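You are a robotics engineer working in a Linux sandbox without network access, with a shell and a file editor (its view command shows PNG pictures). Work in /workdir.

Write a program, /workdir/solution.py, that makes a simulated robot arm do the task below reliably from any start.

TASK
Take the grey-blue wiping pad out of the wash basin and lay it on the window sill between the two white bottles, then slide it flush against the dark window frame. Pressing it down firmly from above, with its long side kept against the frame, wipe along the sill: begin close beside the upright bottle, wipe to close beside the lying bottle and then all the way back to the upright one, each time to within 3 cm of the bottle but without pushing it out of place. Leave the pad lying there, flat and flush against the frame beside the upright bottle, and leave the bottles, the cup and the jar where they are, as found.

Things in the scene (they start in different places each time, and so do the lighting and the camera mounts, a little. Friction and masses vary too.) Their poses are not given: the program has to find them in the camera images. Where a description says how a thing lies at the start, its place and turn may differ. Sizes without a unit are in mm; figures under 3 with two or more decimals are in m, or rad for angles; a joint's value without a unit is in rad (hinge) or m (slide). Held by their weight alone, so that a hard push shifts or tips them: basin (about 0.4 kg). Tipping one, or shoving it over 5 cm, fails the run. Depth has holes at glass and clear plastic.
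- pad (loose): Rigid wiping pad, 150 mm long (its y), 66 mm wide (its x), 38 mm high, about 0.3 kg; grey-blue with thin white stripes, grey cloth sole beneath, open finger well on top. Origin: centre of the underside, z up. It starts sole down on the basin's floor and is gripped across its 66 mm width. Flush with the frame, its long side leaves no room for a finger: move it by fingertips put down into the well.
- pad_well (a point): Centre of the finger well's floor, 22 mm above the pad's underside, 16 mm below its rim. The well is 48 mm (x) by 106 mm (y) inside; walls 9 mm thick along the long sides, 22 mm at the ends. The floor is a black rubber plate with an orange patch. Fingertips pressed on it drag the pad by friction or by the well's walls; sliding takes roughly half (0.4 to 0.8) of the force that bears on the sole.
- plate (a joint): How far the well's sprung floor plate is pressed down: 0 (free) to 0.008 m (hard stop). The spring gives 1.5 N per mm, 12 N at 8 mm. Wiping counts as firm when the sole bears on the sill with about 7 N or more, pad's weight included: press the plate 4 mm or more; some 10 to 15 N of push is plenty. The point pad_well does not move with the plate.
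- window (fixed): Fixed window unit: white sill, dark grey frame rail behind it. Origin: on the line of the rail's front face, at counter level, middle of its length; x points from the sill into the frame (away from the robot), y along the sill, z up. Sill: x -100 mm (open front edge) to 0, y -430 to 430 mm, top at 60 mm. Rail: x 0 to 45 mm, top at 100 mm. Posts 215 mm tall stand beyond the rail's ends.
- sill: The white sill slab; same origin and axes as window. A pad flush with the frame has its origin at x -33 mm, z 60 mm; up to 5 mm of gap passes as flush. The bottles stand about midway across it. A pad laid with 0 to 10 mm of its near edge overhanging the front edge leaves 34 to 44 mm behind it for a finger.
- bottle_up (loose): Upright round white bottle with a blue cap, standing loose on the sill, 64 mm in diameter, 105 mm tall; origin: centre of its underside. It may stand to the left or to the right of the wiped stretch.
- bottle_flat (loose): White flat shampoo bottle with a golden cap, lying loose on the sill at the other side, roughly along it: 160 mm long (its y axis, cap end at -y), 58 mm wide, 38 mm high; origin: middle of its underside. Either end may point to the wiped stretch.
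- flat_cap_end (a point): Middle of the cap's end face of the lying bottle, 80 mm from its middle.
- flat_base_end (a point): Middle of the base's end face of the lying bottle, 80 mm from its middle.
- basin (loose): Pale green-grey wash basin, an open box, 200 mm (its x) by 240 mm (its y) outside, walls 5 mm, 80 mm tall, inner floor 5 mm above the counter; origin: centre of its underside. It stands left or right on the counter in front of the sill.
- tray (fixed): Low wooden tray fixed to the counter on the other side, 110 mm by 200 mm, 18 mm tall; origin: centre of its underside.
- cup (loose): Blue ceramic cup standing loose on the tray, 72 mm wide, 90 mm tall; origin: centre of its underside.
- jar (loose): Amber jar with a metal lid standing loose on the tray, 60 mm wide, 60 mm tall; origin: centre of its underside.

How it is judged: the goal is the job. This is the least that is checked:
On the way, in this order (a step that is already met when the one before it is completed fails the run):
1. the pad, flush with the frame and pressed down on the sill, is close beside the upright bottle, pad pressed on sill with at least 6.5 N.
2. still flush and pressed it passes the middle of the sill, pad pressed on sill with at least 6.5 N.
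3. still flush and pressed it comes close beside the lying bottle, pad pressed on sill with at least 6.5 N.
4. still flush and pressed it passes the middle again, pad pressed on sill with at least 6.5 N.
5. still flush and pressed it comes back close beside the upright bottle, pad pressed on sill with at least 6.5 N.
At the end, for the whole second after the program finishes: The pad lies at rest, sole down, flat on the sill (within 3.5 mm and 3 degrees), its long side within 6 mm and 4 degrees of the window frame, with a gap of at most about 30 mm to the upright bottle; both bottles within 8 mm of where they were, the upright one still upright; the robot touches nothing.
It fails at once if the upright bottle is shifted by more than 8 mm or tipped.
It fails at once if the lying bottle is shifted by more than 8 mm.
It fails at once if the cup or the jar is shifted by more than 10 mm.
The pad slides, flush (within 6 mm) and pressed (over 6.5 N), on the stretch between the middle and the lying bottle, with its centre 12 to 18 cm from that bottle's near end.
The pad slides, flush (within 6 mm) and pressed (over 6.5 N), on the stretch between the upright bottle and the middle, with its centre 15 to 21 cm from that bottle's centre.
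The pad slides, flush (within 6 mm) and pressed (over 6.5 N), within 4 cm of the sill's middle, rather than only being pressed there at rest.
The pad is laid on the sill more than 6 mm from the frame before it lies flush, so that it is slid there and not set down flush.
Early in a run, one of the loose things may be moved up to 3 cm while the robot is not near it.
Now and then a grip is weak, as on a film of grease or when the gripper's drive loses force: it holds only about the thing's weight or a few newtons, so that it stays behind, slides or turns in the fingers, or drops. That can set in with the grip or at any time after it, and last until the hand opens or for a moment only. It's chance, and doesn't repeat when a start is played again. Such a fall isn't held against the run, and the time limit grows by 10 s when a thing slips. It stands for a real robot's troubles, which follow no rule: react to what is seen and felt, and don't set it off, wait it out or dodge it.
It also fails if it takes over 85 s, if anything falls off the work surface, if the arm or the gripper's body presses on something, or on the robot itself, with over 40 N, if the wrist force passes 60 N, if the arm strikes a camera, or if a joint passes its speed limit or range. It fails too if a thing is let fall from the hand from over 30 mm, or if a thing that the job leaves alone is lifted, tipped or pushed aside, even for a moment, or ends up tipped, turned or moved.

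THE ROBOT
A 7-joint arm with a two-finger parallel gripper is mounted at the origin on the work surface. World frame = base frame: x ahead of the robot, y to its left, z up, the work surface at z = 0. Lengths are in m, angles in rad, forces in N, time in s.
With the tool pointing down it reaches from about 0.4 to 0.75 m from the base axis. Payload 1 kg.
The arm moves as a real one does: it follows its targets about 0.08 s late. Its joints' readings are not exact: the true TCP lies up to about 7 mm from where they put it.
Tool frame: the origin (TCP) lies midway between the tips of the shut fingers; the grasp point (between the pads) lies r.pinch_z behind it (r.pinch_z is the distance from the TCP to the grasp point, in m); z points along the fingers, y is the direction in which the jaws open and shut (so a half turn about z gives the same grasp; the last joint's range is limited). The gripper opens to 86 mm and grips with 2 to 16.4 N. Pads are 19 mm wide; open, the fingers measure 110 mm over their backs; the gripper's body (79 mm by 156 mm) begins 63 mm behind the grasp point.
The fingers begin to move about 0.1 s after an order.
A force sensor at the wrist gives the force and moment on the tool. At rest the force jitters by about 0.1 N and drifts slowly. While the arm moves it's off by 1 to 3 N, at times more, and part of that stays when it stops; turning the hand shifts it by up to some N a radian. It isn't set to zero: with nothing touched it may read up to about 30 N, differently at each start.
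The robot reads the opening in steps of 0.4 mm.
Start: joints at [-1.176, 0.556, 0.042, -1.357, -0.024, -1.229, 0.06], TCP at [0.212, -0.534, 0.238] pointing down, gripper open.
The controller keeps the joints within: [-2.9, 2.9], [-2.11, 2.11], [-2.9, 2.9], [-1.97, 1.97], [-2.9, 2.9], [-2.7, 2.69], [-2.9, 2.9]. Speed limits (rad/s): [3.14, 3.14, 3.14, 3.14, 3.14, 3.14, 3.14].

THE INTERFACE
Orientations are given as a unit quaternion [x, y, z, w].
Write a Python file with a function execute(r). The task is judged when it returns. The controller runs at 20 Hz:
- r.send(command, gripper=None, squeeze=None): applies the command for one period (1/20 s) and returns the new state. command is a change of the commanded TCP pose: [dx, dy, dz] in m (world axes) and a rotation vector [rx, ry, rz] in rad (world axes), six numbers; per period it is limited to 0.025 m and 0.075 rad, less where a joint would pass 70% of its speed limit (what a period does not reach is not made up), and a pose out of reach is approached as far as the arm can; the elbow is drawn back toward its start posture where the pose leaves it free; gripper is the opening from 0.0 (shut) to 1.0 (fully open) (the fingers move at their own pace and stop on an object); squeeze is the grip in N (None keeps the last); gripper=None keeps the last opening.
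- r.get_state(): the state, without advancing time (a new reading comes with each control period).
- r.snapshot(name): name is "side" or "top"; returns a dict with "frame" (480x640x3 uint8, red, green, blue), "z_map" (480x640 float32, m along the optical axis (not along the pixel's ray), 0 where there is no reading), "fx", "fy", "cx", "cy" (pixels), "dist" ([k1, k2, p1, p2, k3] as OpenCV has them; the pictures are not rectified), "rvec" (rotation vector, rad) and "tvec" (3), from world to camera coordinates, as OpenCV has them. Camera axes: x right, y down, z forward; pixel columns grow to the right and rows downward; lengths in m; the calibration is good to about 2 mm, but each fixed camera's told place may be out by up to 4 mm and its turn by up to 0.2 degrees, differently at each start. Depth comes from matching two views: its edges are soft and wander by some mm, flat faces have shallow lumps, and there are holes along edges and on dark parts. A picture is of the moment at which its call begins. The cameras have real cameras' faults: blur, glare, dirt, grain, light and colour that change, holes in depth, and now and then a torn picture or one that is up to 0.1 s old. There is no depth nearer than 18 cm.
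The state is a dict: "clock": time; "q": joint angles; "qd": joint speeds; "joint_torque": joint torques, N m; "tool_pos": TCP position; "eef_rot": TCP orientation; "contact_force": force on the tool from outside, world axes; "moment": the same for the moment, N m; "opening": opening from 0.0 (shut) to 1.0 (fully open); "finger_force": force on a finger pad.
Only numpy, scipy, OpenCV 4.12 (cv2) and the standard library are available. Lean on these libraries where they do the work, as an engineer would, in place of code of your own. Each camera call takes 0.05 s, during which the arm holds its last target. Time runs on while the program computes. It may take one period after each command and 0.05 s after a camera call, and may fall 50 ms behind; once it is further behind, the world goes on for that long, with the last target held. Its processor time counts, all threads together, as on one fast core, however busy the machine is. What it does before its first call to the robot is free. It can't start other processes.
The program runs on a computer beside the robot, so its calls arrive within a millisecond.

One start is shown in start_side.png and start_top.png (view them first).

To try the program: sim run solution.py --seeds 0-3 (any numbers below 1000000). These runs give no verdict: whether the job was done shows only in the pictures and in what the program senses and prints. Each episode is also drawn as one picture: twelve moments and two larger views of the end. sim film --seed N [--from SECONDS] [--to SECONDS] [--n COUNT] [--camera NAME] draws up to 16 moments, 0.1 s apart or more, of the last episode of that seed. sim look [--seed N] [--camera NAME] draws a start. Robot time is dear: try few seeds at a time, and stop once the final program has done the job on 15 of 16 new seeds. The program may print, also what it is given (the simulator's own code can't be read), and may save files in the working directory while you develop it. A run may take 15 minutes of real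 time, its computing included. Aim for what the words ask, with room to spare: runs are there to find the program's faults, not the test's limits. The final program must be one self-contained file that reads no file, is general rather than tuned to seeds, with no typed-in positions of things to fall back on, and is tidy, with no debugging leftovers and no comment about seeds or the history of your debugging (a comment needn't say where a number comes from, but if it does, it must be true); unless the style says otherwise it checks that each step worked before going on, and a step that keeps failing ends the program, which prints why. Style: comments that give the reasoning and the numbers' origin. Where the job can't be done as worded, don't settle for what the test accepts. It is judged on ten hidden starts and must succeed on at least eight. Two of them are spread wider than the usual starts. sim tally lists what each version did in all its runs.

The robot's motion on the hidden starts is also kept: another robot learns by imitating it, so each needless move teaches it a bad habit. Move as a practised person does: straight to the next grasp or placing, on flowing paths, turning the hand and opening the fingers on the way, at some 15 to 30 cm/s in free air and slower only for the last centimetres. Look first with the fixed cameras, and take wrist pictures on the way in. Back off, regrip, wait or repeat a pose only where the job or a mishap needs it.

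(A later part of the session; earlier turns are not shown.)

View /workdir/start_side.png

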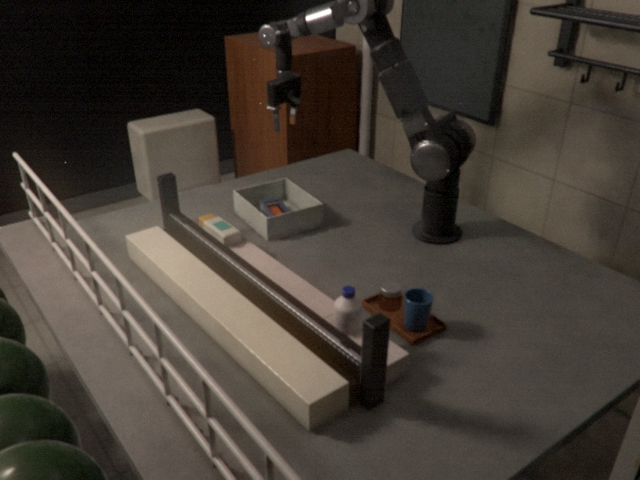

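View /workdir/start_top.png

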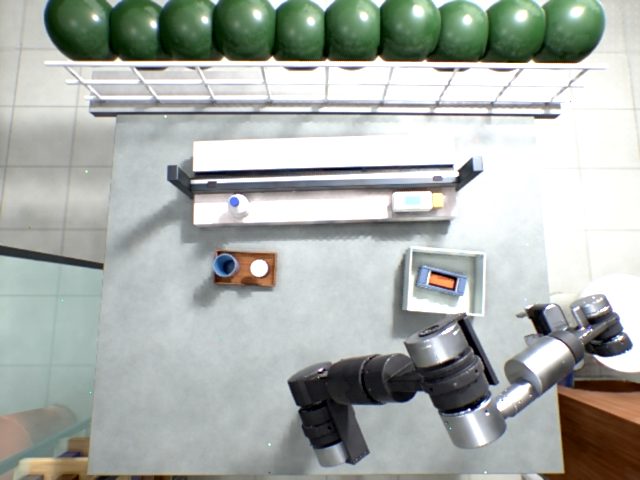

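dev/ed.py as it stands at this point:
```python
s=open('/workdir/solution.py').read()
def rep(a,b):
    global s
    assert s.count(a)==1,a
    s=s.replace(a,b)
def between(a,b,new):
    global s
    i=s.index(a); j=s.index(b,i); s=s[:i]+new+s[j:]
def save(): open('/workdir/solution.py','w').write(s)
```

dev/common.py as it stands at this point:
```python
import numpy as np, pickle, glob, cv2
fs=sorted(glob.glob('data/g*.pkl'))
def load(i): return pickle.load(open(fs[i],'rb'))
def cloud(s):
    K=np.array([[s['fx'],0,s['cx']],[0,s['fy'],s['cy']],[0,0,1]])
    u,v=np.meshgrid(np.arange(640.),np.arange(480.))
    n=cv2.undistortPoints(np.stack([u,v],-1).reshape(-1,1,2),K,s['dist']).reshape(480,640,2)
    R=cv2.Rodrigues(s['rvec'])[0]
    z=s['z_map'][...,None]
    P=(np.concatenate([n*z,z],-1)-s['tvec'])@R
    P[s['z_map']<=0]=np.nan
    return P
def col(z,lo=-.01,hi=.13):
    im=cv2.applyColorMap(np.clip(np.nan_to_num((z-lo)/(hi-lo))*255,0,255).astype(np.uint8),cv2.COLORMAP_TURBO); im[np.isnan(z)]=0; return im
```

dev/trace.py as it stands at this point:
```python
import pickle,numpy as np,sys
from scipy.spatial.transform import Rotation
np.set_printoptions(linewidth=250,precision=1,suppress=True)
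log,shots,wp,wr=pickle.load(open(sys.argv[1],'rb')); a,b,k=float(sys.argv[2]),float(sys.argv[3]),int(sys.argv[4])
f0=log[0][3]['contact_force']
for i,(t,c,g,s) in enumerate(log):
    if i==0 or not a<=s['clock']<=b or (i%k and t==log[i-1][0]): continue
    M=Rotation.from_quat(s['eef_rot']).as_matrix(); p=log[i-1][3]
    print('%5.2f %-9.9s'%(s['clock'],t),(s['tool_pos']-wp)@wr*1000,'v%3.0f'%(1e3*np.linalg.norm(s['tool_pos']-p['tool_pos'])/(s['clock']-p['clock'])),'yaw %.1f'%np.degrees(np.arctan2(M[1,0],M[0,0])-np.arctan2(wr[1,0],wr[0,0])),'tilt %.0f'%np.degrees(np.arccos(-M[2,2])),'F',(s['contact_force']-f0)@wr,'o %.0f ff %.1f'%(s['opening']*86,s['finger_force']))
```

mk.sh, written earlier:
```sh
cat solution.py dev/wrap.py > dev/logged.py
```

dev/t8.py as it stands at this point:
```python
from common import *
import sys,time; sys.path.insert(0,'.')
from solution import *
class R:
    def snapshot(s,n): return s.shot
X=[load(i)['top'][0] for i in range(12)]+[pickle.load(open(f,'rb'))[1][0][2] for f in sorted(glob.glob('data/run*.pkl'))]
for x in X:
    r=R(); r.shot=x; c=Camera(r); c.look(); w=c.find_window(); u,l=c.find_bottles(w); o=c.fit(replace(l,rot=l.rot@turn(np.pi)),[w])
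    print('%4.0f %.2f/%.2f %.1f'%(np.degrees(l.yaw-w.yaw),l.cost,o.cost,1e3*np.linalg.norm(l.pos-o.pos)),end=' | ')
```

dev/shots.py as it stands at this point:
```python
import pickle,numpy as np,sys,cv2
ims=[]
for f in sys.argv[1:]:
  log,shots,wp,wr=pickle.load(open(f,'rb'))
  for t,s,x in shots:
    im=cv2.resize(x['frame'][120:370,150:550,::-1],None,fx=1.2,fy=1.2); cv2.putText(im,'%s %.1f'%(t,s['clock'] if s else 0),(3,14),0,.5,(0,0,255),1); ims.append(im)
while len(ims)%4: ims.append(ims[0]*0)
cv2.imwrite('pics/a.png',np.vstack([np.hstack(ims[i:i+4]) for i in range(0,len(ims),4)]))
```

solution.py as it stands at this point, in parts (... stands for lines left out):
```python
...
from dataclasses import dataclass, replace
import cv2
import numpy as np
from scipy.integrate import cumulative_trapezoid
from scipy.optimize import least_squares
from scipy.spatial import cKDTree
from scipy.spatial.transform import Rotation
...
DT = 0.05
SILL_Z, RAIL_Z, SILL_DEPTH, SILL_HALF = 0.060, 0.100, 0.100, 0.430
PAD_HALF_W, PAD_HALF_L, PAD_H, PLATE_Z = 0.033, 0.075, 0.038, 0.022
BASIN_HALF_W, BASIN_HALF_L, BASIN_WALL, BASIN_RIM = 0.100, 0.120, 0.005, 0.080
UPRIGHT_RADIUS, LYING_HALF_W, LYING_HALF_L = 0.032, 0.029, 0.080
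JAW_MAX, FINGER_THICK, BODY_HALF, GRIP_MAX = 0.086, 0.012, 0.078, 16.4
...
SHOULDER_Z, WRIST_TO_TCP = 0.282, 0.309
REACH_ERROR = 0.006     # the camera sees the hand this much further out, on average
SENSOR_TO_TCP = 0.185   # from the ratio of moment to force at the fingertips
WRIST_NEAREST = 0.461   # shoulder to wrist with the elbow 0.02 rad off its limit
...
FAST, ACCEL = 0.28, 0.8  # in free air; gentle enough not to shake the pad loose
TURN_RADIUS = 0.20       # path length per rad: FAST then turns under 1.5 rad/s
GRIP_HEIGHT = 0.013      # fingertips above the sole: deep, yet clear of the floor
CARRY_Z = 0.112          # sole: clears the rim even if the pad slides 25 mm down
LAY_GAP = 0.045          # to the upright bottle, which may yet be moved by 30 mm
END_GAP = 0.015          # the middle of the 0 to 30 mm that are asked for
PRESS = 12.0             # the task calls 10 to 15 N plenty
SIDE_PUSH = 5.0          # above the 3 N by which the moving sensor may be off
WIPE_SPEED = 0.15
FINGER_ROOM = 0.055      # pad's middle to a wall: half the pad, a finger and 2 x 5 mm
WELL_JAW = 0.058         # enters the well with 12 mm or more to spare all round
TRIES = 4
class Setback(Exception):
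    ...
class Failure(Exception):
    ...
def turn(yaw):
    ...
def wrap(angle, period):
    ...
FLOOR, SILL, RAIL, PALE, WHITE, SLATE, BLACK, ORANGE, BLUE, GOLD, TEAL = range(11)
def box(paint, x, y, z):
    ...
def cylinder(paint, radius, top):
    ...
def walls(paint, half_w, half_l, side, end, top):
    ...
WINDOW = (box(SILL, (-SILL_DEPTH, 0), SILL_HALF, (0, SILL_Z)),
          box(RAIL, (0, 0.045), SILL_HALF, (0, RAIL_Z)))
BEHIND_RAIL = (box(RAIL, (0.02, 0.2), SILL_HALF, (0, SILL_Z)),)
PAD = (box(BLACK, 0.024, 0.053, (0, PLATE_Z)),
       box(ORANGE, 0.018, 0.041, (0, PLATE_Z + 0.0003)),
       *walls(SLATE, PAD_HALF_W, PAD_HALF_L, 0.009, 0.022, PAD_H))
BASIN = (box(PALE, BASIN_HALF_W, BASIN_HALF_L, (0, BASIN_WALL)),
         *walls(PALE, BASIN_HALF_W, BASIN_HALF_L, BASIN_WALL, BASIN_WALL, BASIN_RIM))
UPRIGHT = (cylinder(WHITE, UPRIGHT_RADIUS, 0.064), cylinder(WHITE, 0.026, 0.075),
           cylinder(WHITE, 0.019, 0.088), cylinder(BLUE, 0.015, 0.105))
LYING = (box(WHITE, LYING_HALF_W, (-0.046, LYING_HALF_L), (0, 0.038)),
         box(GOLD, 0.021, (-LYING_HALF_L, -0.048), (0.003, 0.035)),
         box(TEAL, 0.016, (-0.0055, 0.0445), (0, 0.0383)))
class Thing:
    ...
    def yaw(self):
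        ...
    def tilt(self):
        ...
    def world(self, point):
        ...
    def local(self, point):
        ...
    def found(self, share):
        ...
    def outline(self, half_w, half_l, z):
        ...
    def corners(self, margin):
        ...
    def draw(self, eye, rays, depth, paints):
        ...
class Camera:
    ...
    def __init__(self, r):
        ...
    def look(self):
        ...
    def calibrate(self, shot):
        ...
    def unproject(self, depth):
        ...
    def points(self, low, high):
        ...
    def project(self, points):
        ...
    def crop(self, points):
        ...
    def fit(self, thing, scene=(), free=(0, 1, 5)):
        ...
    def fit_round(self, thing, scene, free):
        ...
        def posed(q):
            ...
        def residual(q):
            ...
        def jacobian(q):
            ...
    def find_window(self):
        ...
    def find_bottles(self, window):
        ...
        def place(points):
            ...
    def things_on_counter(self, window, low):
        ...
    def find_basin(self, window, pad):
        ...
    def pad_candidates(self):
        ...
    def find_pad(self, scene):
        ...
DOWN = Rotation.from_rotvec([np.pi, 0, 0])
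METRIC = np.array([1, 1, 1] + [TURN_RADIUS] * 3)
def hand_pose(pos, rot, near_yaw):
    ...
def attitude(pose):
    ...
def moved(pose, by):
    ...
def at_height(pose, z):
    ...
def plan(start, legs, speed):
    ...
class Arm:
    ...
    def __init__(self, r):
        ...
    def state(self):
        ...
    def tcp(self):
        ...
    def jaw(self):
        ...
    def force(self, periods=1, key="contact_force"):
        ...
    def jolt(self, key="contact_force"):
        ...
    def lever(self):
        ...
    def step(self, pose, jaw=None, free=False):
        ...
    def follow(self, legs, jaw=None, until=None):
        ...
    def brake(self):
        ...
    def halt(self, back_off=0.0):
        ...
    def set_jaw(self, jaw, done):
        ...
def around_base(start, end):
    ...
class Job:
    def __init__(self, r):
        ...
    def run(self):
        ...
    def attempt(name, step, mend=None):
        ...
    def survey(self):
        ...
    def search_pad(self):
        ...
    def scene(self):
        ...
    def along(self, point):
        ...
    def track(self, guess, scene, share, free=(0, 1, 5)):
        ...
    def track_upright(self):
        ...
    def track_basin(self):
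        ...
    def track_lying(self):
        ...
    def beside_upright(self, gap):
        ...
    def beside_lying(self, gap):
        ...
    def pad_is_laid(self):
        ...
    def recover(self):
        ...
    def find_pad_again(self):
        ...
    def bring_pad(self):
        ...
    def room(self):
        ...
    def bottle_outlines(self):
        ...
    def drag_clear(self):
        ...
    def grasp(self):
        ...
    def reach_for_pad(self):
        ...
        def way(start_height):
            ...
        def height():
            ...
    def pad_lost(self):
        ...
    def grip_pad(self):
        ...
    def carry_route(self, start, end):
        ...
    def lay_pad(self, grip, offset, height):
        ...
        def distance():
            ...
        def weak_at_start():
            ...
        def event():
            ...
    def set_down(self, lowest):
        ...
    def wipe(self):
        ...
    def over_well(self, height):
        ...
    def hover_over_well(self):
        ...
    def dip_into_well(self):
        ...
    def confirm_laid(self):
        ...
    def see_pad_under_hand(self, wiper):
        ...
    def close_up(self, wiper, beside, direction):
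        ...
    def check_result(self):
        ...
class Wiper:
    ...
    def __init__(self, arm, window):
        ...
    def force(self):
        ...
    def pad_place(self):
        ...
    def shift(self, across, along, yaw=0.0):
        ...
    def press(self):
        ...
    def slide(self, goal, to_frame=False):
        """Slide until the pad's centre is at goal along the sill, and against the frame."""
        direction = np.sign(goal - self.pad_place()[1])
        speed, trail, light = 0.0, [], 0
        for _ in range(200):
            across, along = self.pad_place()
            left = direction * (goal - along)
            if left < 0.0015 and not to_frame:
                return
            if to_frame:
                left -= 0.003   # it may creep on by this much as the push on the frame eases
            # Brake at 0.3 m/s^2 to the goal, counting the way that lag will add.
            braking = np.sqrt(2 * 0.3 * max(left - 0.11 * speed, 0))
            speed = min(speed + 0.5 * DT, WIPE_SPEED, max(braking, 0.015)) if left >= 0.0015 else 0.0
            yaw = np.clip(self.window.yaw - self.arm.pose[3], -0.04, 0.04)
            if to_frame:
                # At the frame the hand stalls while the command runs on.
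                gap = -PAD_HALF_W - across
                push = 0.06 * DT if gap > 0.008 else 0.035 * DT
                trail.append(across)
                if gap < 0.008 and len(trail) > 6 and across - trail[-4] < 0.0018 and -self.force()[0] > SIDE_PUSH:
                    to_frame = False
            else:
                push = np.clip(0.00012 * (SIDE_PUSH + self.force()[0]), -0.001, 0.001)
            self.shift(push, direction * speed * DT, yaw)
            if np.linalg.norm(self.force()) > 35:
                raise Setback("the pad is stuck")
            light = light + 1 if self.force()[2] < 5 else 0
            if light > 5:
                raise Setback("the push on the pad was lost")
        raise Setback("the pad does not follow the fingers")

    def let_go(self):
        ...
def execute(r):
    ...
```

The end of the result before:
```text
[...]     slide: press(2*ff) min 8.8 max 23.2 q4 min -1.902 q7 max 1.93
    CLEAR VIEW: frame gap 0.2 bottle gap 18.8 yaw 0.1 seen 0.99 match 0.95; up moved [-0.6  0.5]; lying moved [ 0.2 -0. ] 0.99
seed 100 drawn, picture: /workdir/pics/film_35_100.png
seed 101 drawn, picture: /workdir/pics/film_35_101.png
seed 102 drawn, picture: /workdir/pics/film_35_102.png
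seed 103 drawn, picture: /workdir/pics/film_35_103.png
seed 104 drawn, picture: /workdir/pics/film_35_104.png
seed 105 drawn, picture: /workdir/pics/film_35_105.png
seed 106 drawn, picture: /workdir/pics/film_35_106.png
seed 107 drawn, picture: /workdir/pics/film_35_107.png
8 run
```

```bash
cd /workdir/dev; python3 - <<'E'
from ed import *
rep('''                push = 0.06 * DT if gap > 0.008 else 0.035 * DT
                trail.append(across)
                if gap < 0.008 and len(trail) > 6 and across - trail[-4] < 0.0018 and -self.force()[0] > SIDE_PUSH:
                    to_frame = False
''','''                push = (0.06 if gap > 0.008 else 0.035) * DT
                trail.append(across)
                stalled = len(trail) > 6 and across - trail[-4] < 0.0018
                # The gap, if the pad was hidden, may be out by a centimetre.
                if stalled and gap < 0.013 and -self.force()[0] > SIDE_PUSH:
                    to_frame = False
''')
save()
E
cd ..; sh dev/mk.sh
cat dev/logged.py - > dev/stale.py <<'E'
_sv=Job.survey
def _s(self):
    _sv(self); w=self.window.rot
    self.pad=replace(self.pad,pos=self.pad.pos+[.021,-.021,0],rot=turn(.1)@self.pad.rot); self.basin=replace(self.basin,pos=self.basin.pos+[.021,-.021,0])
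    self.upright=replace(self.upright,pos=self.upright.pos+w[:,1]*.03*self.side); self.lying=replace(self.lying,pos=self.lying.pos-w[:,1]*.03*self.side)
Job.survey=_s
E
cat dev/logged.py - > dev/lean.py <<'E'
WRIST_NEAREST=0.505
_snd=_Log.send; _k={'n':0}
def _send(s,c,g=None,q=None):
    if s.tag()=='lay_pad': _k['n']+=1
    if g>.5 and _k['n']: _k['n']=999
    return _snd(s,c,g,6.0 if 4<_k['n']<999 else q)
_Log.send=_send
E
(sim run dev/stale.py --seeds 104-105 & sim run dev/lean.py --seeds 21,23 & wait)
cat > dev/t9.py <<'E'
from common import *
np.set_printoptions(linewidth=250,precision=1,suppress=True)
ims=[]
for f in sorted(glob.glob('data/run*.pkl')):
    log,shots,wp,wr=pickle.load(open(f,'rb'))
    S=[s for t,c,g,s in log if t=='slide' and np.linalg.norm(c[:2])>.007]
    if not S: continue
    z=np.median([s['contact_force'] for t,c,g,s in log if t=='wipe'] or [log[0][3]['contact_force']],0); F=(np.array([s['contact_force'] for s in S])-z)@wr
    a,b=cloud(shots[0][2])[...,2],cloud(shots[-1][2])[...,2]
    print(f[-16:],'drag %.1f side %.1f..%.1f press %.1f..%.1f'%(np.median(abs(F[:,1])),*np.percentile(-F[:,0],[2,98]),*np.percentile(F[:,2],[0,98])))
    ims.append(cv2.absdiff(*[cv2.GaussianBlur(cv2.normalize(x[2]['frame'][130:340,170:510],None,0,255,32),(0,0),1) for x in(shots[0],shots[-2])]))
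while len(ims)%5: ims.append(ims[0]*0)
cv2.imwrite('pics/a.png',np.vstack([np.hstack(ims[i:i+5]) for i in range(0,len(ims),5)]))
E
python3 dev/t9.py
```

View /workdir/pics/a.png

```text
seed 21: ran (16.66 s, 0.26 s of it while the program computed)
  peaks (forces smoothed over 0.04 s; joint_speed as a share of its limit): {'wrist_N': 4.76, 'joint_speed': 0.22}
  printed:
    laying the pad on the sill: the grip weakened while lifting
    laying the pad on the sill: what the fingers hold is not the pad's width
    laying the pad on the sill: what the fingers hold is not the pad's width
    laying the pad on the sill: what the fingers hold is not the pad's width
    Stopped laying the pad on the sill failed 4 times
    data/run_221432_11848.pkl t=15.4 pad0 [295.8 315.5]
    4.7 pad [-279.3  244.4] d[ 0.9 -0.2] 0.57/0.98 | 4.7 basin [-273.8  247.2] d[-1.  -1.8] 0.38/0.80 | 5.9 pad [-277.6  244.3] d[7.6 1.2] 0.39/0.96 | 5.9 up [ -54.3 -276.2] d[0.1 0.7] 0.97/0.93 | 7.9 pad [-277.3  244.5] d[0.3 0.1] 0.56/0.94 | 7.9 basin [-274.1  247.3] d[-0.3  0.1] 0.48/0.84 | 7.9 up [ -55.6 -277. ] d[-1.4 -0.6] 0.93/0.91 | 8.4 pad [-277.3  244.5] d[-0.  0.] 0.61/0.90 | 8.4 basin [-272.9  247.5] d[1.1 0.2] 0.36/0.83 | 10.7 pad [-278.9  244.5] d[-1.5  0.1] 0.53/0.97 | 10.7 basin [-273.7  248. ] d[-0.8  0.5] 0.52/0.82 | 10.7 up [ -55.1 -275.6] d[0.6 1.3] 0.98/0.86 | 11.2 pad [-279.1  243.6] d[-0.3 -0.9] 0.61/0.96 | 11.2 basin [-273.   246.8] d[ 0.6 -1.3] 0.38/0.80 | 13.6 pad [-280.9  243.8] d[-2.1 -0.5] 0.55/0.94 | 13.6 basin [-273.7  247.8] d[-0.6  1.1] 0.46/0.86 | 13.6 up [ -53.6 -276.9] d[ 1.4 -1.4] 0.97/0.96 | 14.1 pad [-281.1  243.4] d[-0.2 -0.4] 0.60/0.95 | 14.1 basin [-273.3  246.2] d[ 0.2 -1.6] 0.41/0.81
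seed 104: ran (21.68 s, 0.33 s of it while the program computed)
  peaks (forces smoothed over 0.04 s; joint_speed as a share of its limit): {'wrist_N': 21.98, 'joint_speed': 0.4}
  printed:
    Done: the pad lies -1 mm from the frame and 15 mm from the upright bottle.
    data/run_221432_11852.pkl t=18.1 pad0 [433.7 329.2]
    4.4 pad [-284.5  298.5] d[-19.9  20.6] 0.41/0.98 | 4.4 basin [-269.2  292.5] d[-20.3  21.9] 0.45/0.76 | 6.0 pad [-287.2  298.6] d[-0.6  2.7] 0.26/1.00 | 6.0 up [-57.1 281.5] d[ -2.  -29.2] 0.96/0.95 | 7.5 up None | 10.3 pad [-69.1 129.7] d[-1.1  0.2] 0.29/0.95 | 10.3 up None | 11.7 pad [-66.8 126.9] d[-0.8 -0.7] 0.17/0.96 | 12.6 pad [-32.5 158.6] d[-0.  -0.6] 0.17/0.87 | 12.6 ly [ -49.4 -264.6] d[ 1.8 30.2] 0.99/0.93 | 14.8 pad [-31.9 -92.4] d[-2.1  1.5] 0.13/0.95 | 14.8 up [-57.1 281.5] d[0. 0.] 0.95/0.91 | 17.0 pad [-32.2 158.7] d[0.7 0.6] 0.17/0.87 | 18.1 pad [-31.6 159.1] d[0.7 0.3] 0.39/0.95
    slide: press(2*ff) min 8.6 max 20.3 q4 min -1.957 q7 max 1.14
    CLEAR VIEW: frame gap -0.2 bottle gap 16.7 yaw -0.4 seen 0.99 match 0.98; up moved [0. 0.]; lying moved [ 0.2 -0.1] 1.00
seed 105: ran (19.15 s, 0.25 s of it while the program computed)
  peaks (forces smoothed over 0.04 s; joint_speed as a share of its limit): {'wrist_N': 25.33, 'joint_speed': 0.39}
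  printed:
    Done: the pad lies -4 mm from the frame and 18 mm from the upright bottle.
    data/run_221432_11855.pkl t=16.2 pad0 [ 336.1 -351.1]
    1.6 pad [-276.  -409.1] d[-21.5  20.4] 0.32/0.95 | 1.6 basin None | 3.2 pad None | 3.2 up [ -51.6 -298.4] d[-0.4 29.9] 0.97/0.99 | 4.8 up [ -51.7 -298.6] d[-0.1 -0.1] 0.66/0.90 | 8.9 pad None | 9.9 pad None | 9.9 ly [-53.3 304.7] d[ -0.1 -29.8] 1.00/0.86 | 12.6 pad [-32.  134.3] d[ 8.7 -0. ] 0.18/0.95 | 12.6 up [ -51.7 -298.6] d[0. 0.] 0.96/0.99 | 15.2 pad None | 16.2 pad [ -28.5 -173.6] d[0.8 1.7] 0.11/0.95
    slide: press(2*ff) min 8.8 max 20.1 q4 min -1.926 q7 max 1.43
    CLEAR VIEW: frame gap 0.1 bottle gap 18.2 yaw -0.3 seen 0.99 match 0.98; up moved [ 0.6 -0.3]; lying moved [0. 0.] 1.00
seed 23: ran (23.45 s, 0.25 s of it while the program computed)
  peaks (forces smoothed over 0.04 s; joint_speed as a share of its limit): {'wrist_N': 22.6, 'joint_speed': 0.4}
  printed:
    laying the pad on the sill: the grip weakened while lifting
    Done: the pad lies -2 mm from the frame and 16 mm from the upright bottle.
    data/run_221432_11853.pkl t=20.1 pad0 [ 386.6 -214.6]
    2.3 pad [-256.5 -199.7] d[1.9 0.5] 0.23/0.97 | 2.3 basin [-262.1 -201.3] d[-0.6 -0.1] 0.48/0.64 | 3.5 pad None | 3.5 up [-55.7 311.1] d[-0.4 -0.3] 0.96/0.84 | 5.5 pad [-258.7 -200.6] d[ 4.8 -2.6] 0.31/0.90 | 5.5 basin [-262.1 -200.7] d[0.1 0.6] 0.50/0.76 | 5.5 up [-55.7 311.1] d[0. 0.] 0.98/0.96 | 6.0 pad [-257.5 -200.2] d[1.2 0.4] 0.29/0.95 | 6.0 basin [-263.6 -202. ] d[-1.7 -1.2] 0.44/0.73 | 7.3 pad None | 7.3 up [-56.1 310.5] d[-0.5 -0.5] 0.97/0.96 | 9.2 up [-55.5 310.6] d[0.7 0.1] 0.98/0.97 | 13.2 pad [-67.8 155.9] d[ 1.8 -4.3] 0.10/0.99 | 14.3 pad [-32.1 186.3] d[ 5.6 -2.7] 0.17/0.98 | 14.3 ly [ -52.  -253.2] d[0.1 0. ] 0.99/0.92 | 16.6 pad None | 16.6 up [-56.7 310.7] d[-1.2  0.1] 0.99/0.91 | 19.0 pad [-32.5 187.4] d[-0.9 -0.2] 0.17/0.97 | 20.1 pad [-31.4 187.8] d[1.2 0.2] 0.32/0.99
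    CLEAR VIEW: frame gap -0.3 bottle gap 16.1 yaw 0.9 seen 0.99 match 1.00; up moved [0.7 0.7]; lying moved [0. 0.] 0.97
seed 104 drawn, picture: /workdir/pics/film_39_104.png
seed 105 drawn, picture: /workdir/pics/film_39_105.png
2 run
seed 21 drawn, picture: /workdir/pics/film_37_21.png
seed 23 drawn, picture: /workdir/pics/film_37_23.png
2 run
_220741_7814.pkl drag 6.3 side 5.7..9.0 press 8.3..15.1
220901_10507.pkl drag 4.6 side 4.3..8.7 press 6.9..14.0
220901_10508.pkl drag 5.5 side 1.3..7.3 press 8.1..19.9
220901_10509.pkl drag 4.5 side 6.1..9.4 press 9.1..14.9
220901_10510.pkl drag 5.9 side 1.6..6.2 press 6.4..13.4
221003_16499.pkl drag 3.8 side 2.5..6.8 press 7.5..16.1
221003_16504.pkl drag 5.6 side 2.9..5.9 press 7.1..12.9
221264_24623.pkl drag 4.4 side 3.9..6.9 press 9.1..15.3
221265_24622.pkl drag 5.7 side 2.0..8.3 press 8.6..19.2
221265_24628.pkl drag 4.2 side 3.8..5.9 press 9.6..17.2
221349_32122.pkl drag 5.6 side 2.1..8.9 press 5.2..20.1
221349_32126.pkl drag 4.0 side 2.4..7.7 press 8.4..18.2
221349_32127.pkl drag 4.3 side 2.3..7.2 press 9.7..14.5
221349_32128.pkl drag 4.7 side 3.8..6.7 press 9.4..15.2
_221375_2986.pkl drag 4.5 side 4.1..7.0 press 8.8..13.9
_221378_3234.pkl drag 4.6 side 2.8..7.3 press 9.1..16.7
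_221378_3285.pkl drag 5.3 side 1.8..7.7 press 7.7..15.8
_221378_3322.pkl drag 4.6 side 2.2..7.2 press 8.4..18.0
221432_11852.pkl drag 4.6 side 3.5..6.7 press 8.7..15.0
221432_11855.pkl drag 4.8 side 3.1..7.0 press 8.8..16.1
```

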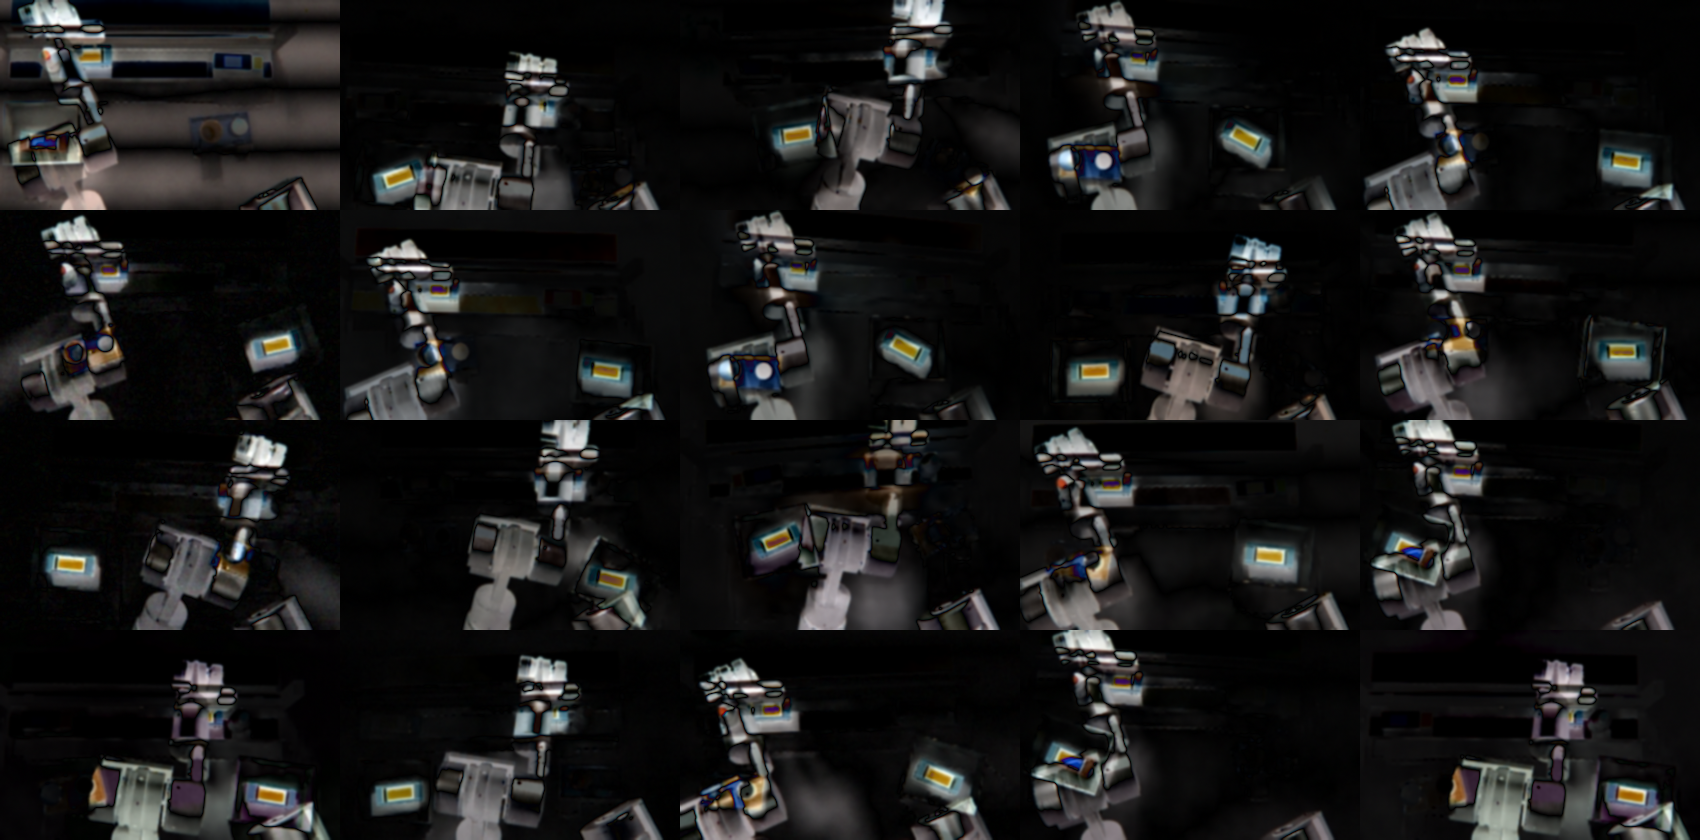

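```bash
cd /workdir; python3 dev/trace.py data/run_221432_11848.pkl 5.6 6.9 1; python3 dev/trace.py data/run_221432_11848.pkl 9.2 10 1; python3 dev/trace.py data/run_221349_32122.pkl 11.3 19.2 2
```

```text
 5.61 _send     [-284.   240.2   30.4] v 53 yaw 113.1 tilt 13 F [-1.5 -1.4  0.5] o 86 ff 0.0
 5.66 _send     [-284.1  240.3   27.1] v 66 yaw 113.1 tilt 13 F [-0.7 -0.3  0.5] o 86 ff 0.0
 5.71 _send     [-284.9  239.4   25. ] v 47 yaw 113.1 tilt 13 F [-1.2 -1.3 -0.5] o 86 ff 0.0
 5.76 _send     [-285.   239.    24.8] v 10 yaw 113.1 tilt 13 F [-1.2 -1.5 -0.1] o 86 ff 0.0
 5.81 _send     [-284.4  239.7   25.2] v 20 yaw 113.1 tilt 13 F [-1.  -1.7  0.5] o 82 ff 0.1
 5.86 _send     [-285.1  239.4   25.5] v 17 yaw 113.1 tilt 13 F [-2.2 -2.2  2.2] o 75 ff 0.7
 5.91 _send     [-285.   239.5   25.7] v  5 yaw 113.1 tilt 13 F [-1.9 -2.2  0.2] o 69 ff 16.0
 6.01 _send     [-284.4  240.    25.7] v  8 yaw 113.1 tilt 13 F [-1.7 -1.8  1. ] o 69 ff 15.9
 6.06 _send     [-284.4  240.    25.7] v  0 yaw 113.1 tilt 13 F [-1.9 -2.  -0.7] o 69 ff 15.9
 6.11 _send     [-284.4  240.1   26. ] v  6 yaw 113.1 tilt 13 F [-1.2 -1.  -3. ] o 69 ff 15.9
 6.16 _send     [-285.4  239.1   28. ] v 48 yaw 113.1 tilt 13 F [-2.  -0.3 -4.6] o 69 ff 15.9
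 6.21 _send     [-286.7  237.3   34.1] v130 yaw 113.1 tilt 14 F [-2.6 -1.2 -4.1] o 69 ff 5.7
 6.26 _send     [-286.2  237.3   43.3] v185 yaw 113.0 tilt 13 F [-3.  -2.1 -2.2] o 69 ff 5.7
 6.31 _send     [-284.2  239.2   52.8] v197 yaw 113.0 tilt 13 F [-1.9 -1.5 -1.8] o 69 ff 5.8
 6.36 _send     [-282.7  241.2   59.3] v139 yaw 113.0 tilt 12 F [-1.  -0.6 -0.9] o 69 ff 5.8
 6.41 _send     [-282.4  241.9   61.9] v 54 yaw 112.9 tilt 12 F [-1.4 -0.4 -1.2] o 69 ff 5.8
 6.46 _send     [-283.1  241.4   61.3] v 21 yaw 113.0 tilt 12 F [-1.3 -1.  -2.3] o 69 ff 5.7
 6.51 _send     [-283.8  240.    60.1] v 39 yaw 113.0 tilt 12 F [-1.9 -2.4 -1.4] o 69 ff 5.7
 6.56 _send     [-283.2  240.3   56.8] v 68 yaw 113.0 tilt 12 F [-0.3 -2.  -1.3] o 69 ff 5.8
 6.61 _send     [-283.   241.    51.2] v112 yaw 113.0 tilt 12 F [-0.6 -0.4 -2.7] o 69 ff 5.7
 6.66 _send     [-283.8  240.3   45.8] v110 yaw 113.0 tilt 13 F [-1.2 -1.7 -3.4] o 69 ff 5.7
 6.71 _send     [-284.2  239.7   41. ] v 97 yaw 113.0 tilt 13 F [-1.7 -2.  -2. ] o 69 ff 5.7
 6.76 _send     [-284.2  239.9   36.4] v 94 yaw 113.0 tilt 13 F [-1.3 -1.2 -3.1] o 69 ff 5.7
 6.81 _send     [-284.4  239.6   32.1] v 86 yaw 113.0 tilt 13 F [-1.2 -1.4 -2.7] o 69 ff 5.7
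 6.86 _send     [-284.8  239.2   28.8] v 66 yaw 113.1 tilt 13 F [-1.4 -0.7 -3.4] o 69 ff 5.7
 9.21 _send     [-283.7  238.1   35. ] v 50 yaw 111.8 tilt 14 F [-1.3 -0.6  0.4] o 86 ff 0.0
 9.26 _send     [-284.4  237.6   32.2] v 59 yaw 111.8 tilt 14 F [-1.6 -0.7  1.3] o 86 ff 0.0
 9.31 _send     [-285.3  237.    28.4] v 79 yaw 111.8 tilt 14 F [-0.9 -1.2  1.1] o 86 ff 0.0
 9.36 _send     [-286.8  236.    24. ] v 94 yaw 111.9 tilt 15 F [-1.5 -1.3  0.3] o 86 ff 0.0
 9.41 _send     [-287.9  235.3   20.1] v 82 yaw 111.9 tilt 15 F [-1.  -1.7 -0.8] o 86 ff 0.0
 9.46 _send     [-288.4  235.1   18. ] v 45 yaw 111.9 tilt 15 F [-1.6 -1.6 -0.3] o 86 ff 0.0
 9.51 _send     [-288.   235.5   17.9] v 14 yaw 111.9 tilt 15 F [-1.2 -1.5  0.4] o 86 ff 0.0
 9.56 _send     [-286.9  236.4   18.5] v 31 yaw 111.9 tilt 15 F [-1.  -0.9  1.1] o 82 ff 0.0
 9.61 _send     [-286.3  237.    18.5] v 17 yaw 111.8 tilt 15 F [-1.3 -1.8 -0.1] o 75 ff 1.7
 9.66 _send     [-286.1  237.2   18.4] v  5 yaw 111.8 tilt 15 F [-1.2 -1.2  0.3] o 71 ff 16.0
 9.71 _send     [-286.3  237.1   18.5] v  4 yaw 111.8 tilt 15 F [-1.  -1.6 -2. ] o 71 ff 15.8
 9.76 _send     [-286.4  237.1   18.4] v  3 yaw 111.8 tilt 15 F [-1.5 -1.3 -2.1] o 71 ff 15.8
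 9.81 _send     [-286.5  237.1   18.8] v  7 yaw 111.8 tilt 15 F [-2.2 -1.4  0.3] o 75 ff 0.0
 9.86 _send     [-285.7  237.7   19.1] v 20 yaw 111.8 tilt 15 F [-1.4 -1.3  0.2] o 81 ff 0.0
 9.91 _send     [-285.6  237.7   19.3] v  4 yaw 111.8 tilt 15 F [-0.9 -1.4 -0. ] o 84 ff 0.0
 9.96 _send     [-286.1  237.1   19.8] v 19 yaw 111.9 tilt 15 F [-1.2 -1.8 -0.3] o 85 ff 0.0
11.38 wipe      [ -76.2 -164.6   84.5] v 17 yaw -0.0 tilt 0 F [1.8 1.2 0.4] o 69 ff 0.0
11.47 press     [ -76.9 -163.    82.5] v 17 yaw 0.1 tilt 0 F [1.4 2.5 1.5] o 83 ff 0.4
11.57 press     [ -76.6 -163.6   80.3] v 27 yaw 0.0 tilt 0 F [1.5 2.6 1.4] o 86 ff 0.6
11.68 press     [ -76.5 -164.    78.6] v 11 yaw 0.0 tilt 0 F [-0.1  3.4  4.9] o 86 ff 2.5
11.78 press     [ -76.1 -164.5   76.7] v 22 yaw 0.1 tilt 0 F [-0.4  4.   8.5] o 86 ff 4.2
11.93 slide     [ -75.8 -164.7   75.1] v 10 yaw 0.1 tilt 0 F [-0.9  4.  11. ] o 86 ff 5.4
12.03 slide     [ -74.5 -165.7   75.3] v 34 yaw 0.0 tilt 0 F [-2.8  5.   9.1] o 86 ff 5.3
12.12 slide     [ -66.5 -173.3   75.2] v115 yaw 0.0 tilt 0 F [-0.9  4.9  9.9] o 86 ff 5.4
12.22 slide     [ -60.4 -183.    75.1] v111 yaw -0.1 tilt 0 F [-1.   4.   9.8] o 86 ff 5.4
12.32 slide     [ -55.4 -189.5   75. ] v 73 yaw -0.2 tilt 0 F [-1.6  3.7 10.7] o 86 ff 5.3
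12.43 slide     [ -50.4 -192.6   74.7] v 56 yaw -0.2 tilt 0 F [-2.4  3.1 10.6] o 86 ff 5.0
12.53 slide     [ -44.9 -193.9   74.4] v 58 yaw -0.2 tilt 0 F [-2.   2.   9.3] o 86 ff 5.0
12.62 slide     [ -39.  -194.2   74.1] v 53 yaw 0.0 tilt 0 F [-1.8  2.   9.9] o 86 ff 4.8
12.72 slide     [ -38.8 -194.2   73.4] v  6 yaw 0.1 tilt 0 F [-4.9  2.  11.3] o 86 ff 5.7
12.82 slide     [ -38.5 -194.3   72.8] v  8 yaw 0.3 tilt 1 F [-8.1  2.1 12.2] o 86 ff 6.2
12.97 slide     [ -38.2 -194.3   72.1] v  1 yaw 0.4 tilt 1 F [-9.5  1.5 12.1] o 86 ff 6.5
13.07 slide     [ -38.4 -194.3   71.5] v  7 yaw 0.1 tilt 1 F [-8.5 -0.7 16.6] o 86 ff 8.3
13.18 slide     [ -39.  -193.    72.3] v 25 yaw -0.4 tilt 1 F [-6.5 -7.1 12.6] o 86 ff 5.8
13.28 slide     [ -39.2 -178.    72.2] v181 yaw -0.4 tilt 1 F [-6.7 -4.6 12.2] o 86 ff 5.7
13.38 slide     [ -39.2 -160.    72.1] v160 yaw -0.2 tilt 1 F [-7.2 -2.8 11.7] o 86 ff 6.1
13.47 slide     [ -39.4 -146.6   72.2] v138 yaw -0.3 tilt 1 F [-5.1 -4.2 12.7] o 86 ff 6.0
13.57 slide     [ -39.5 -130.8   72.2] v164 yaw -0.3 tilt 1 F [-4.4 -4.1 12.9] o 86 ff 6.1
13.68 slide     [ -39.6 -115.8   72.1] v145 yaw -0.3 tilt 1 F [-5.3 -4.4 12.4] o 86 ff 6.0
13.78 slide     [ -39.8 -101.2   72.2] v148 yaw -0.4 tilt 1 F [-5.4 -4.7 12.1] o 86 ff 6.0
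13.88 slide     [-39.9 -85.6  72.1] v158 yaw -0.3 tilt 1 F [-5.2 -4.5 11.9] o 86 ff 6.1
13.97 slide     [-40.  -70.2  72. ] v150 yaw -0.3 tilt 1 F [-5.5 -5.  13.2] o 86 ff 6.2
14.07 slide     [-40.1 -55.5  72. ] v149 yaw -0.3 tilt 1 F [-5.7 -4.2 13. ] o 86 ff 6.2
14.18 slide     [-40.2 -40.2  72.1] v154 yaw -0.3 tilt 1 F [-5.3 -5.3 12. ] o 86 ff 6.1
14.28 slide     [-40.3 -24.9  72. ] v153 yaw -0.3 tilt 1 F [-5.7 -5.4 11.7] o 86 ff 6.1
14.38 slide     [-40.4  -9.9  72. ] v149 yaw -0.3 tilt 1 F [-5.5 -4.1 13. ] o 86 ff 6.2
14.47 slide     [-40.5   5.2  72. ] v152 yaw -0.3 tilt 1 F [-5.6 -5.5 12.9] o 86 ff 6.2
14.57 slide     [-40.5  20.6  72. ] v153 yaw -0.3 tilt 1 F [-5.2 -4.7 12.2] o 86 ff 6.1
14.68 slide     [-40.6  35.9  72. ] v153 yaw -0.3 tilt 1 F [-5.8 -4.4 12.4] o 86 ff 6.0
14.78 slide     [-40.7  51.   71.9] v151 yaw -0.3 tilt 1 F [-5.3 -4.5 12.5] o 86 ff 6.1
14.88 slide     [-40.8  66.1  71.9] v152 yaw -0.3 tilt 1 F [-5.8 -3.9 13.1] o 86 ff 6.2
14.97 slide     [-40.9  81.1  71.9] v151 yaw -0.4 tilt 1 F [-6.  -3.9 12.5] o 86 ff 6.3
15.07 slide     [-41.1  96.4  71.9] v154 yaw -0.4 tilt 1 F [-4.4 -4.9 12.7] o 86 ff 6.2
15.18 slide     [-41.1 112.   72.1] v155 yaw -0.4 tilt 1 F [-4.1 -3.6 11. ] o 86 ff 5.5
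15.28 slide     [-41.1 124.6  72.8] v113 yaw -0.3 tilt 1 F [-3.3 -3.1  9.8] o 86 ff 4.9
15.38 slide     [-41.1 132.2  73.3] v 66 yaw -0.3 tilt 1 F [-3.3 -2.9  9.3] o 86 ff 4.6
15.47 slide     [-41.1 136.5  73.5] v 37 yaw -0.2 tilt 1 F [-3.7 -2.4  9.1] o 86 ff 4.4
15.62 slide     [-41.1 138.7  73.4] v  9 yaw -0.2 tilt 1 F [-4.1 -3.3  9.3] o 86 ff 4.5
15.72 slide     [-41.  138.8  73.4] v  2 yaw -0.2 tilt 1 F [-4.  -2.8  9.8] o 86 ff 4.5
15.82 slide     [-40.9 138.7  73.2] v  2 yaw -0.1 tilt 0 F [-7.   5.8 15.7] o 86 ff 7.9
15.93 slide     [-40.5 136.5  73.3] v 43 yaw -0.3 tilt 1 F [-8.5 13.  23.7] o 86 ff 12.3
16.02 slide     [-40.5 119.3  73.2] v211 yaw -0.2 tilt 0 F [-3.7  7.8 15.6] o 86 ff 10.0
16.12 slide     [-40.4  99.3  73.1] v180 yaw -0.2 tilt 0 F [-3.5  4.9 12.6] o 86 ff 8.3
16.23 slide     [-40.4  85.4  73.1] v135 yaw -0.2 tilt 0 F [-3.3  6.7 13.2] o 86 ff 8.9
16.32 slide     [-40.3  70.3  73.1] v155 yaw -0.2 tilt 0 F [-3.2  6.6 12.7] o 86 ff 8.6
16.43 slide     [-40.2  54.7  73.1] v155 yaw -0.2 tilt 0 F [-2.5  6.2 12.6] o 86 ff 8.3
16.52 slide     [-40.1  39.8  73.1] v147 yaw -0.3 tilt 0 F [-3.5  7.3 12.4] o 86 ff 8.4
16.62 slide     [-40.1  24.9  73. ] v150 yaw -0.2 tilt 0 F [-2.7  7.9 13.6] o 86 ff 8.3
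16.73 slide     [-40.    9.7  73. ] v153 yaw -0.2 tilt 0 F [-2.2  6.7 13. ] o 86 ff 8.0
16.82 slide     [-39.9  -6.   73. ] v157 yaw -0.2 tilt 0 F [-0.4  4.7  7.8] o 86 ff 7.1
16.93 slide     [-39.8 -22.   73.6] v160 yaw -0.3 tilt 0 F [-1.1  5.2  5.8] o 86 ff 6.0
17.02 slide     [-39.7 -36.9  74.1] v142 yaw -0.3 tilt 0 F [-2.   6.   9.6] o 86 ff 6.2
17.12 slide     [-39.6 -50.5  74.1] v136 yaw -0.3 tilt 0 F [-4.6  7.3 12.9] o 86 ff 6.8
17.23 slide     [-39.5 -65.5  74. ] v154 yaw -0.3 tilt 0 F [-2.5  6.9 11.2] o 86 ff 6.6
17.32 slide     [-39.4 -81.1  74. ] v154 yaw -0.3 tilt 0 F [-2.7  6.  11.1] o 86 ff 6.3
17.43 slide     [-39.3 -95.8  74. ] v145 yaw -0.3 tilt 0 F [-3.8  6.  12.2] o 86 ff 6.5
17.52 slide     [ -39.2 -110.6   74. ] v150 yaw -0.3 tilt 0 F [-3.6  7.  11.6] o 86 ff 6.5
17.62 slide     [ -39.1 -125.9   73.9] v154 yaw -0.3 tilt 0 F [-3.2  7.2 11.8] o 86 ff 6.3
17.73 slide     [ -39.  -140.9   73.9] v149 yaw -0.3 tilt 0 F [-3.   6.7 13.8] o 86 ff 6.3
17.82 slide     [ -38.9 -155.7   73.8] v147 yaw -0.3 tilt 0 F [-2.6  6.5 12.1] o 86 ff 6.1
17.93 slide     [ -38.7 -168.    73.8] v113 yaw -0.3 tilt 0 F [-2.9  5.9 11. ] o 86 ff 5.9
18.02 slide     [ -38.7 -176.1   73.8] v 71 yaw -0.3 tilt 0 F [-3.4  7.  12.4] o 86 ff 6.0
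18.12 slide     [ -38.6 -181.1   73.8] v 45 yaw -0.3 tilt 0 F [-3.3  6.7 12.2] o 86 ff 6.1
18.23 slide     [ -38.6 -184.2   73.8] v 25 yaw -0.3 tilt 0 F [-3.5  6.6 11.6] o 86 ff 6.1
18.32 let_go    [ -38.6 -185.1   73.8] v 10 yaw -0.3 tilt 0 F [-3.6  6.3 12.1] o 86 ff 6.1
18.38 let_go    [ -38.6 -185.1   73.8] v  1 yaw -0.3 tilt 0 F [-3.7  5.6 11.2] o 86 ff 5.7
18.48 let_go    [ -38.3 -185.1   73.3] v 10 yaw -0.1 tilt 0 F [-3.2  1.9  8.9] o 86 ff 4.6
18.57 let_go    [ -38.3 -185.    73.1] v  4 yaw -0.1 tilt 0 F [-3.1  1.   9.8] o 86 ff 4.7
18.68 let_go    [ -38.5 -185.    74.8] v 29 yaw -0.3 tilt 0 F [-0.8  0.   6.9] o 86 ff 3.4
18.77 let_go    [ -38.8 -185.    78.2] v 30 yaw -0.4 tilt 0 F [ 0.9 -0.5  2.4] o 86 ff 1.1
18.88 let_go    [ -40.  -181.7   81.4] v 55 yaw -0.3 tilt 1 F [ 0.6  1.6 -0.4] o 86 ff 0.0
18.98 let_go    [ -39.1 -179.9   90.8] v121 yaw -0.2 tilt 1 F [1.  2.  0.1] o 82 ff 0.0
19.07 let_go    [ -37.4 -180.4  110.5] v217 yaw -0.2 tilt 0 F [ 0.5  0.7 -0. ] o 72 ff 0.0
19.18 let_go    [ -34.9 -179.6  131.7] v202 yaw -0.1 tilt 0 F [1.4 2.2 1.2] o 70 ff 0.0
```

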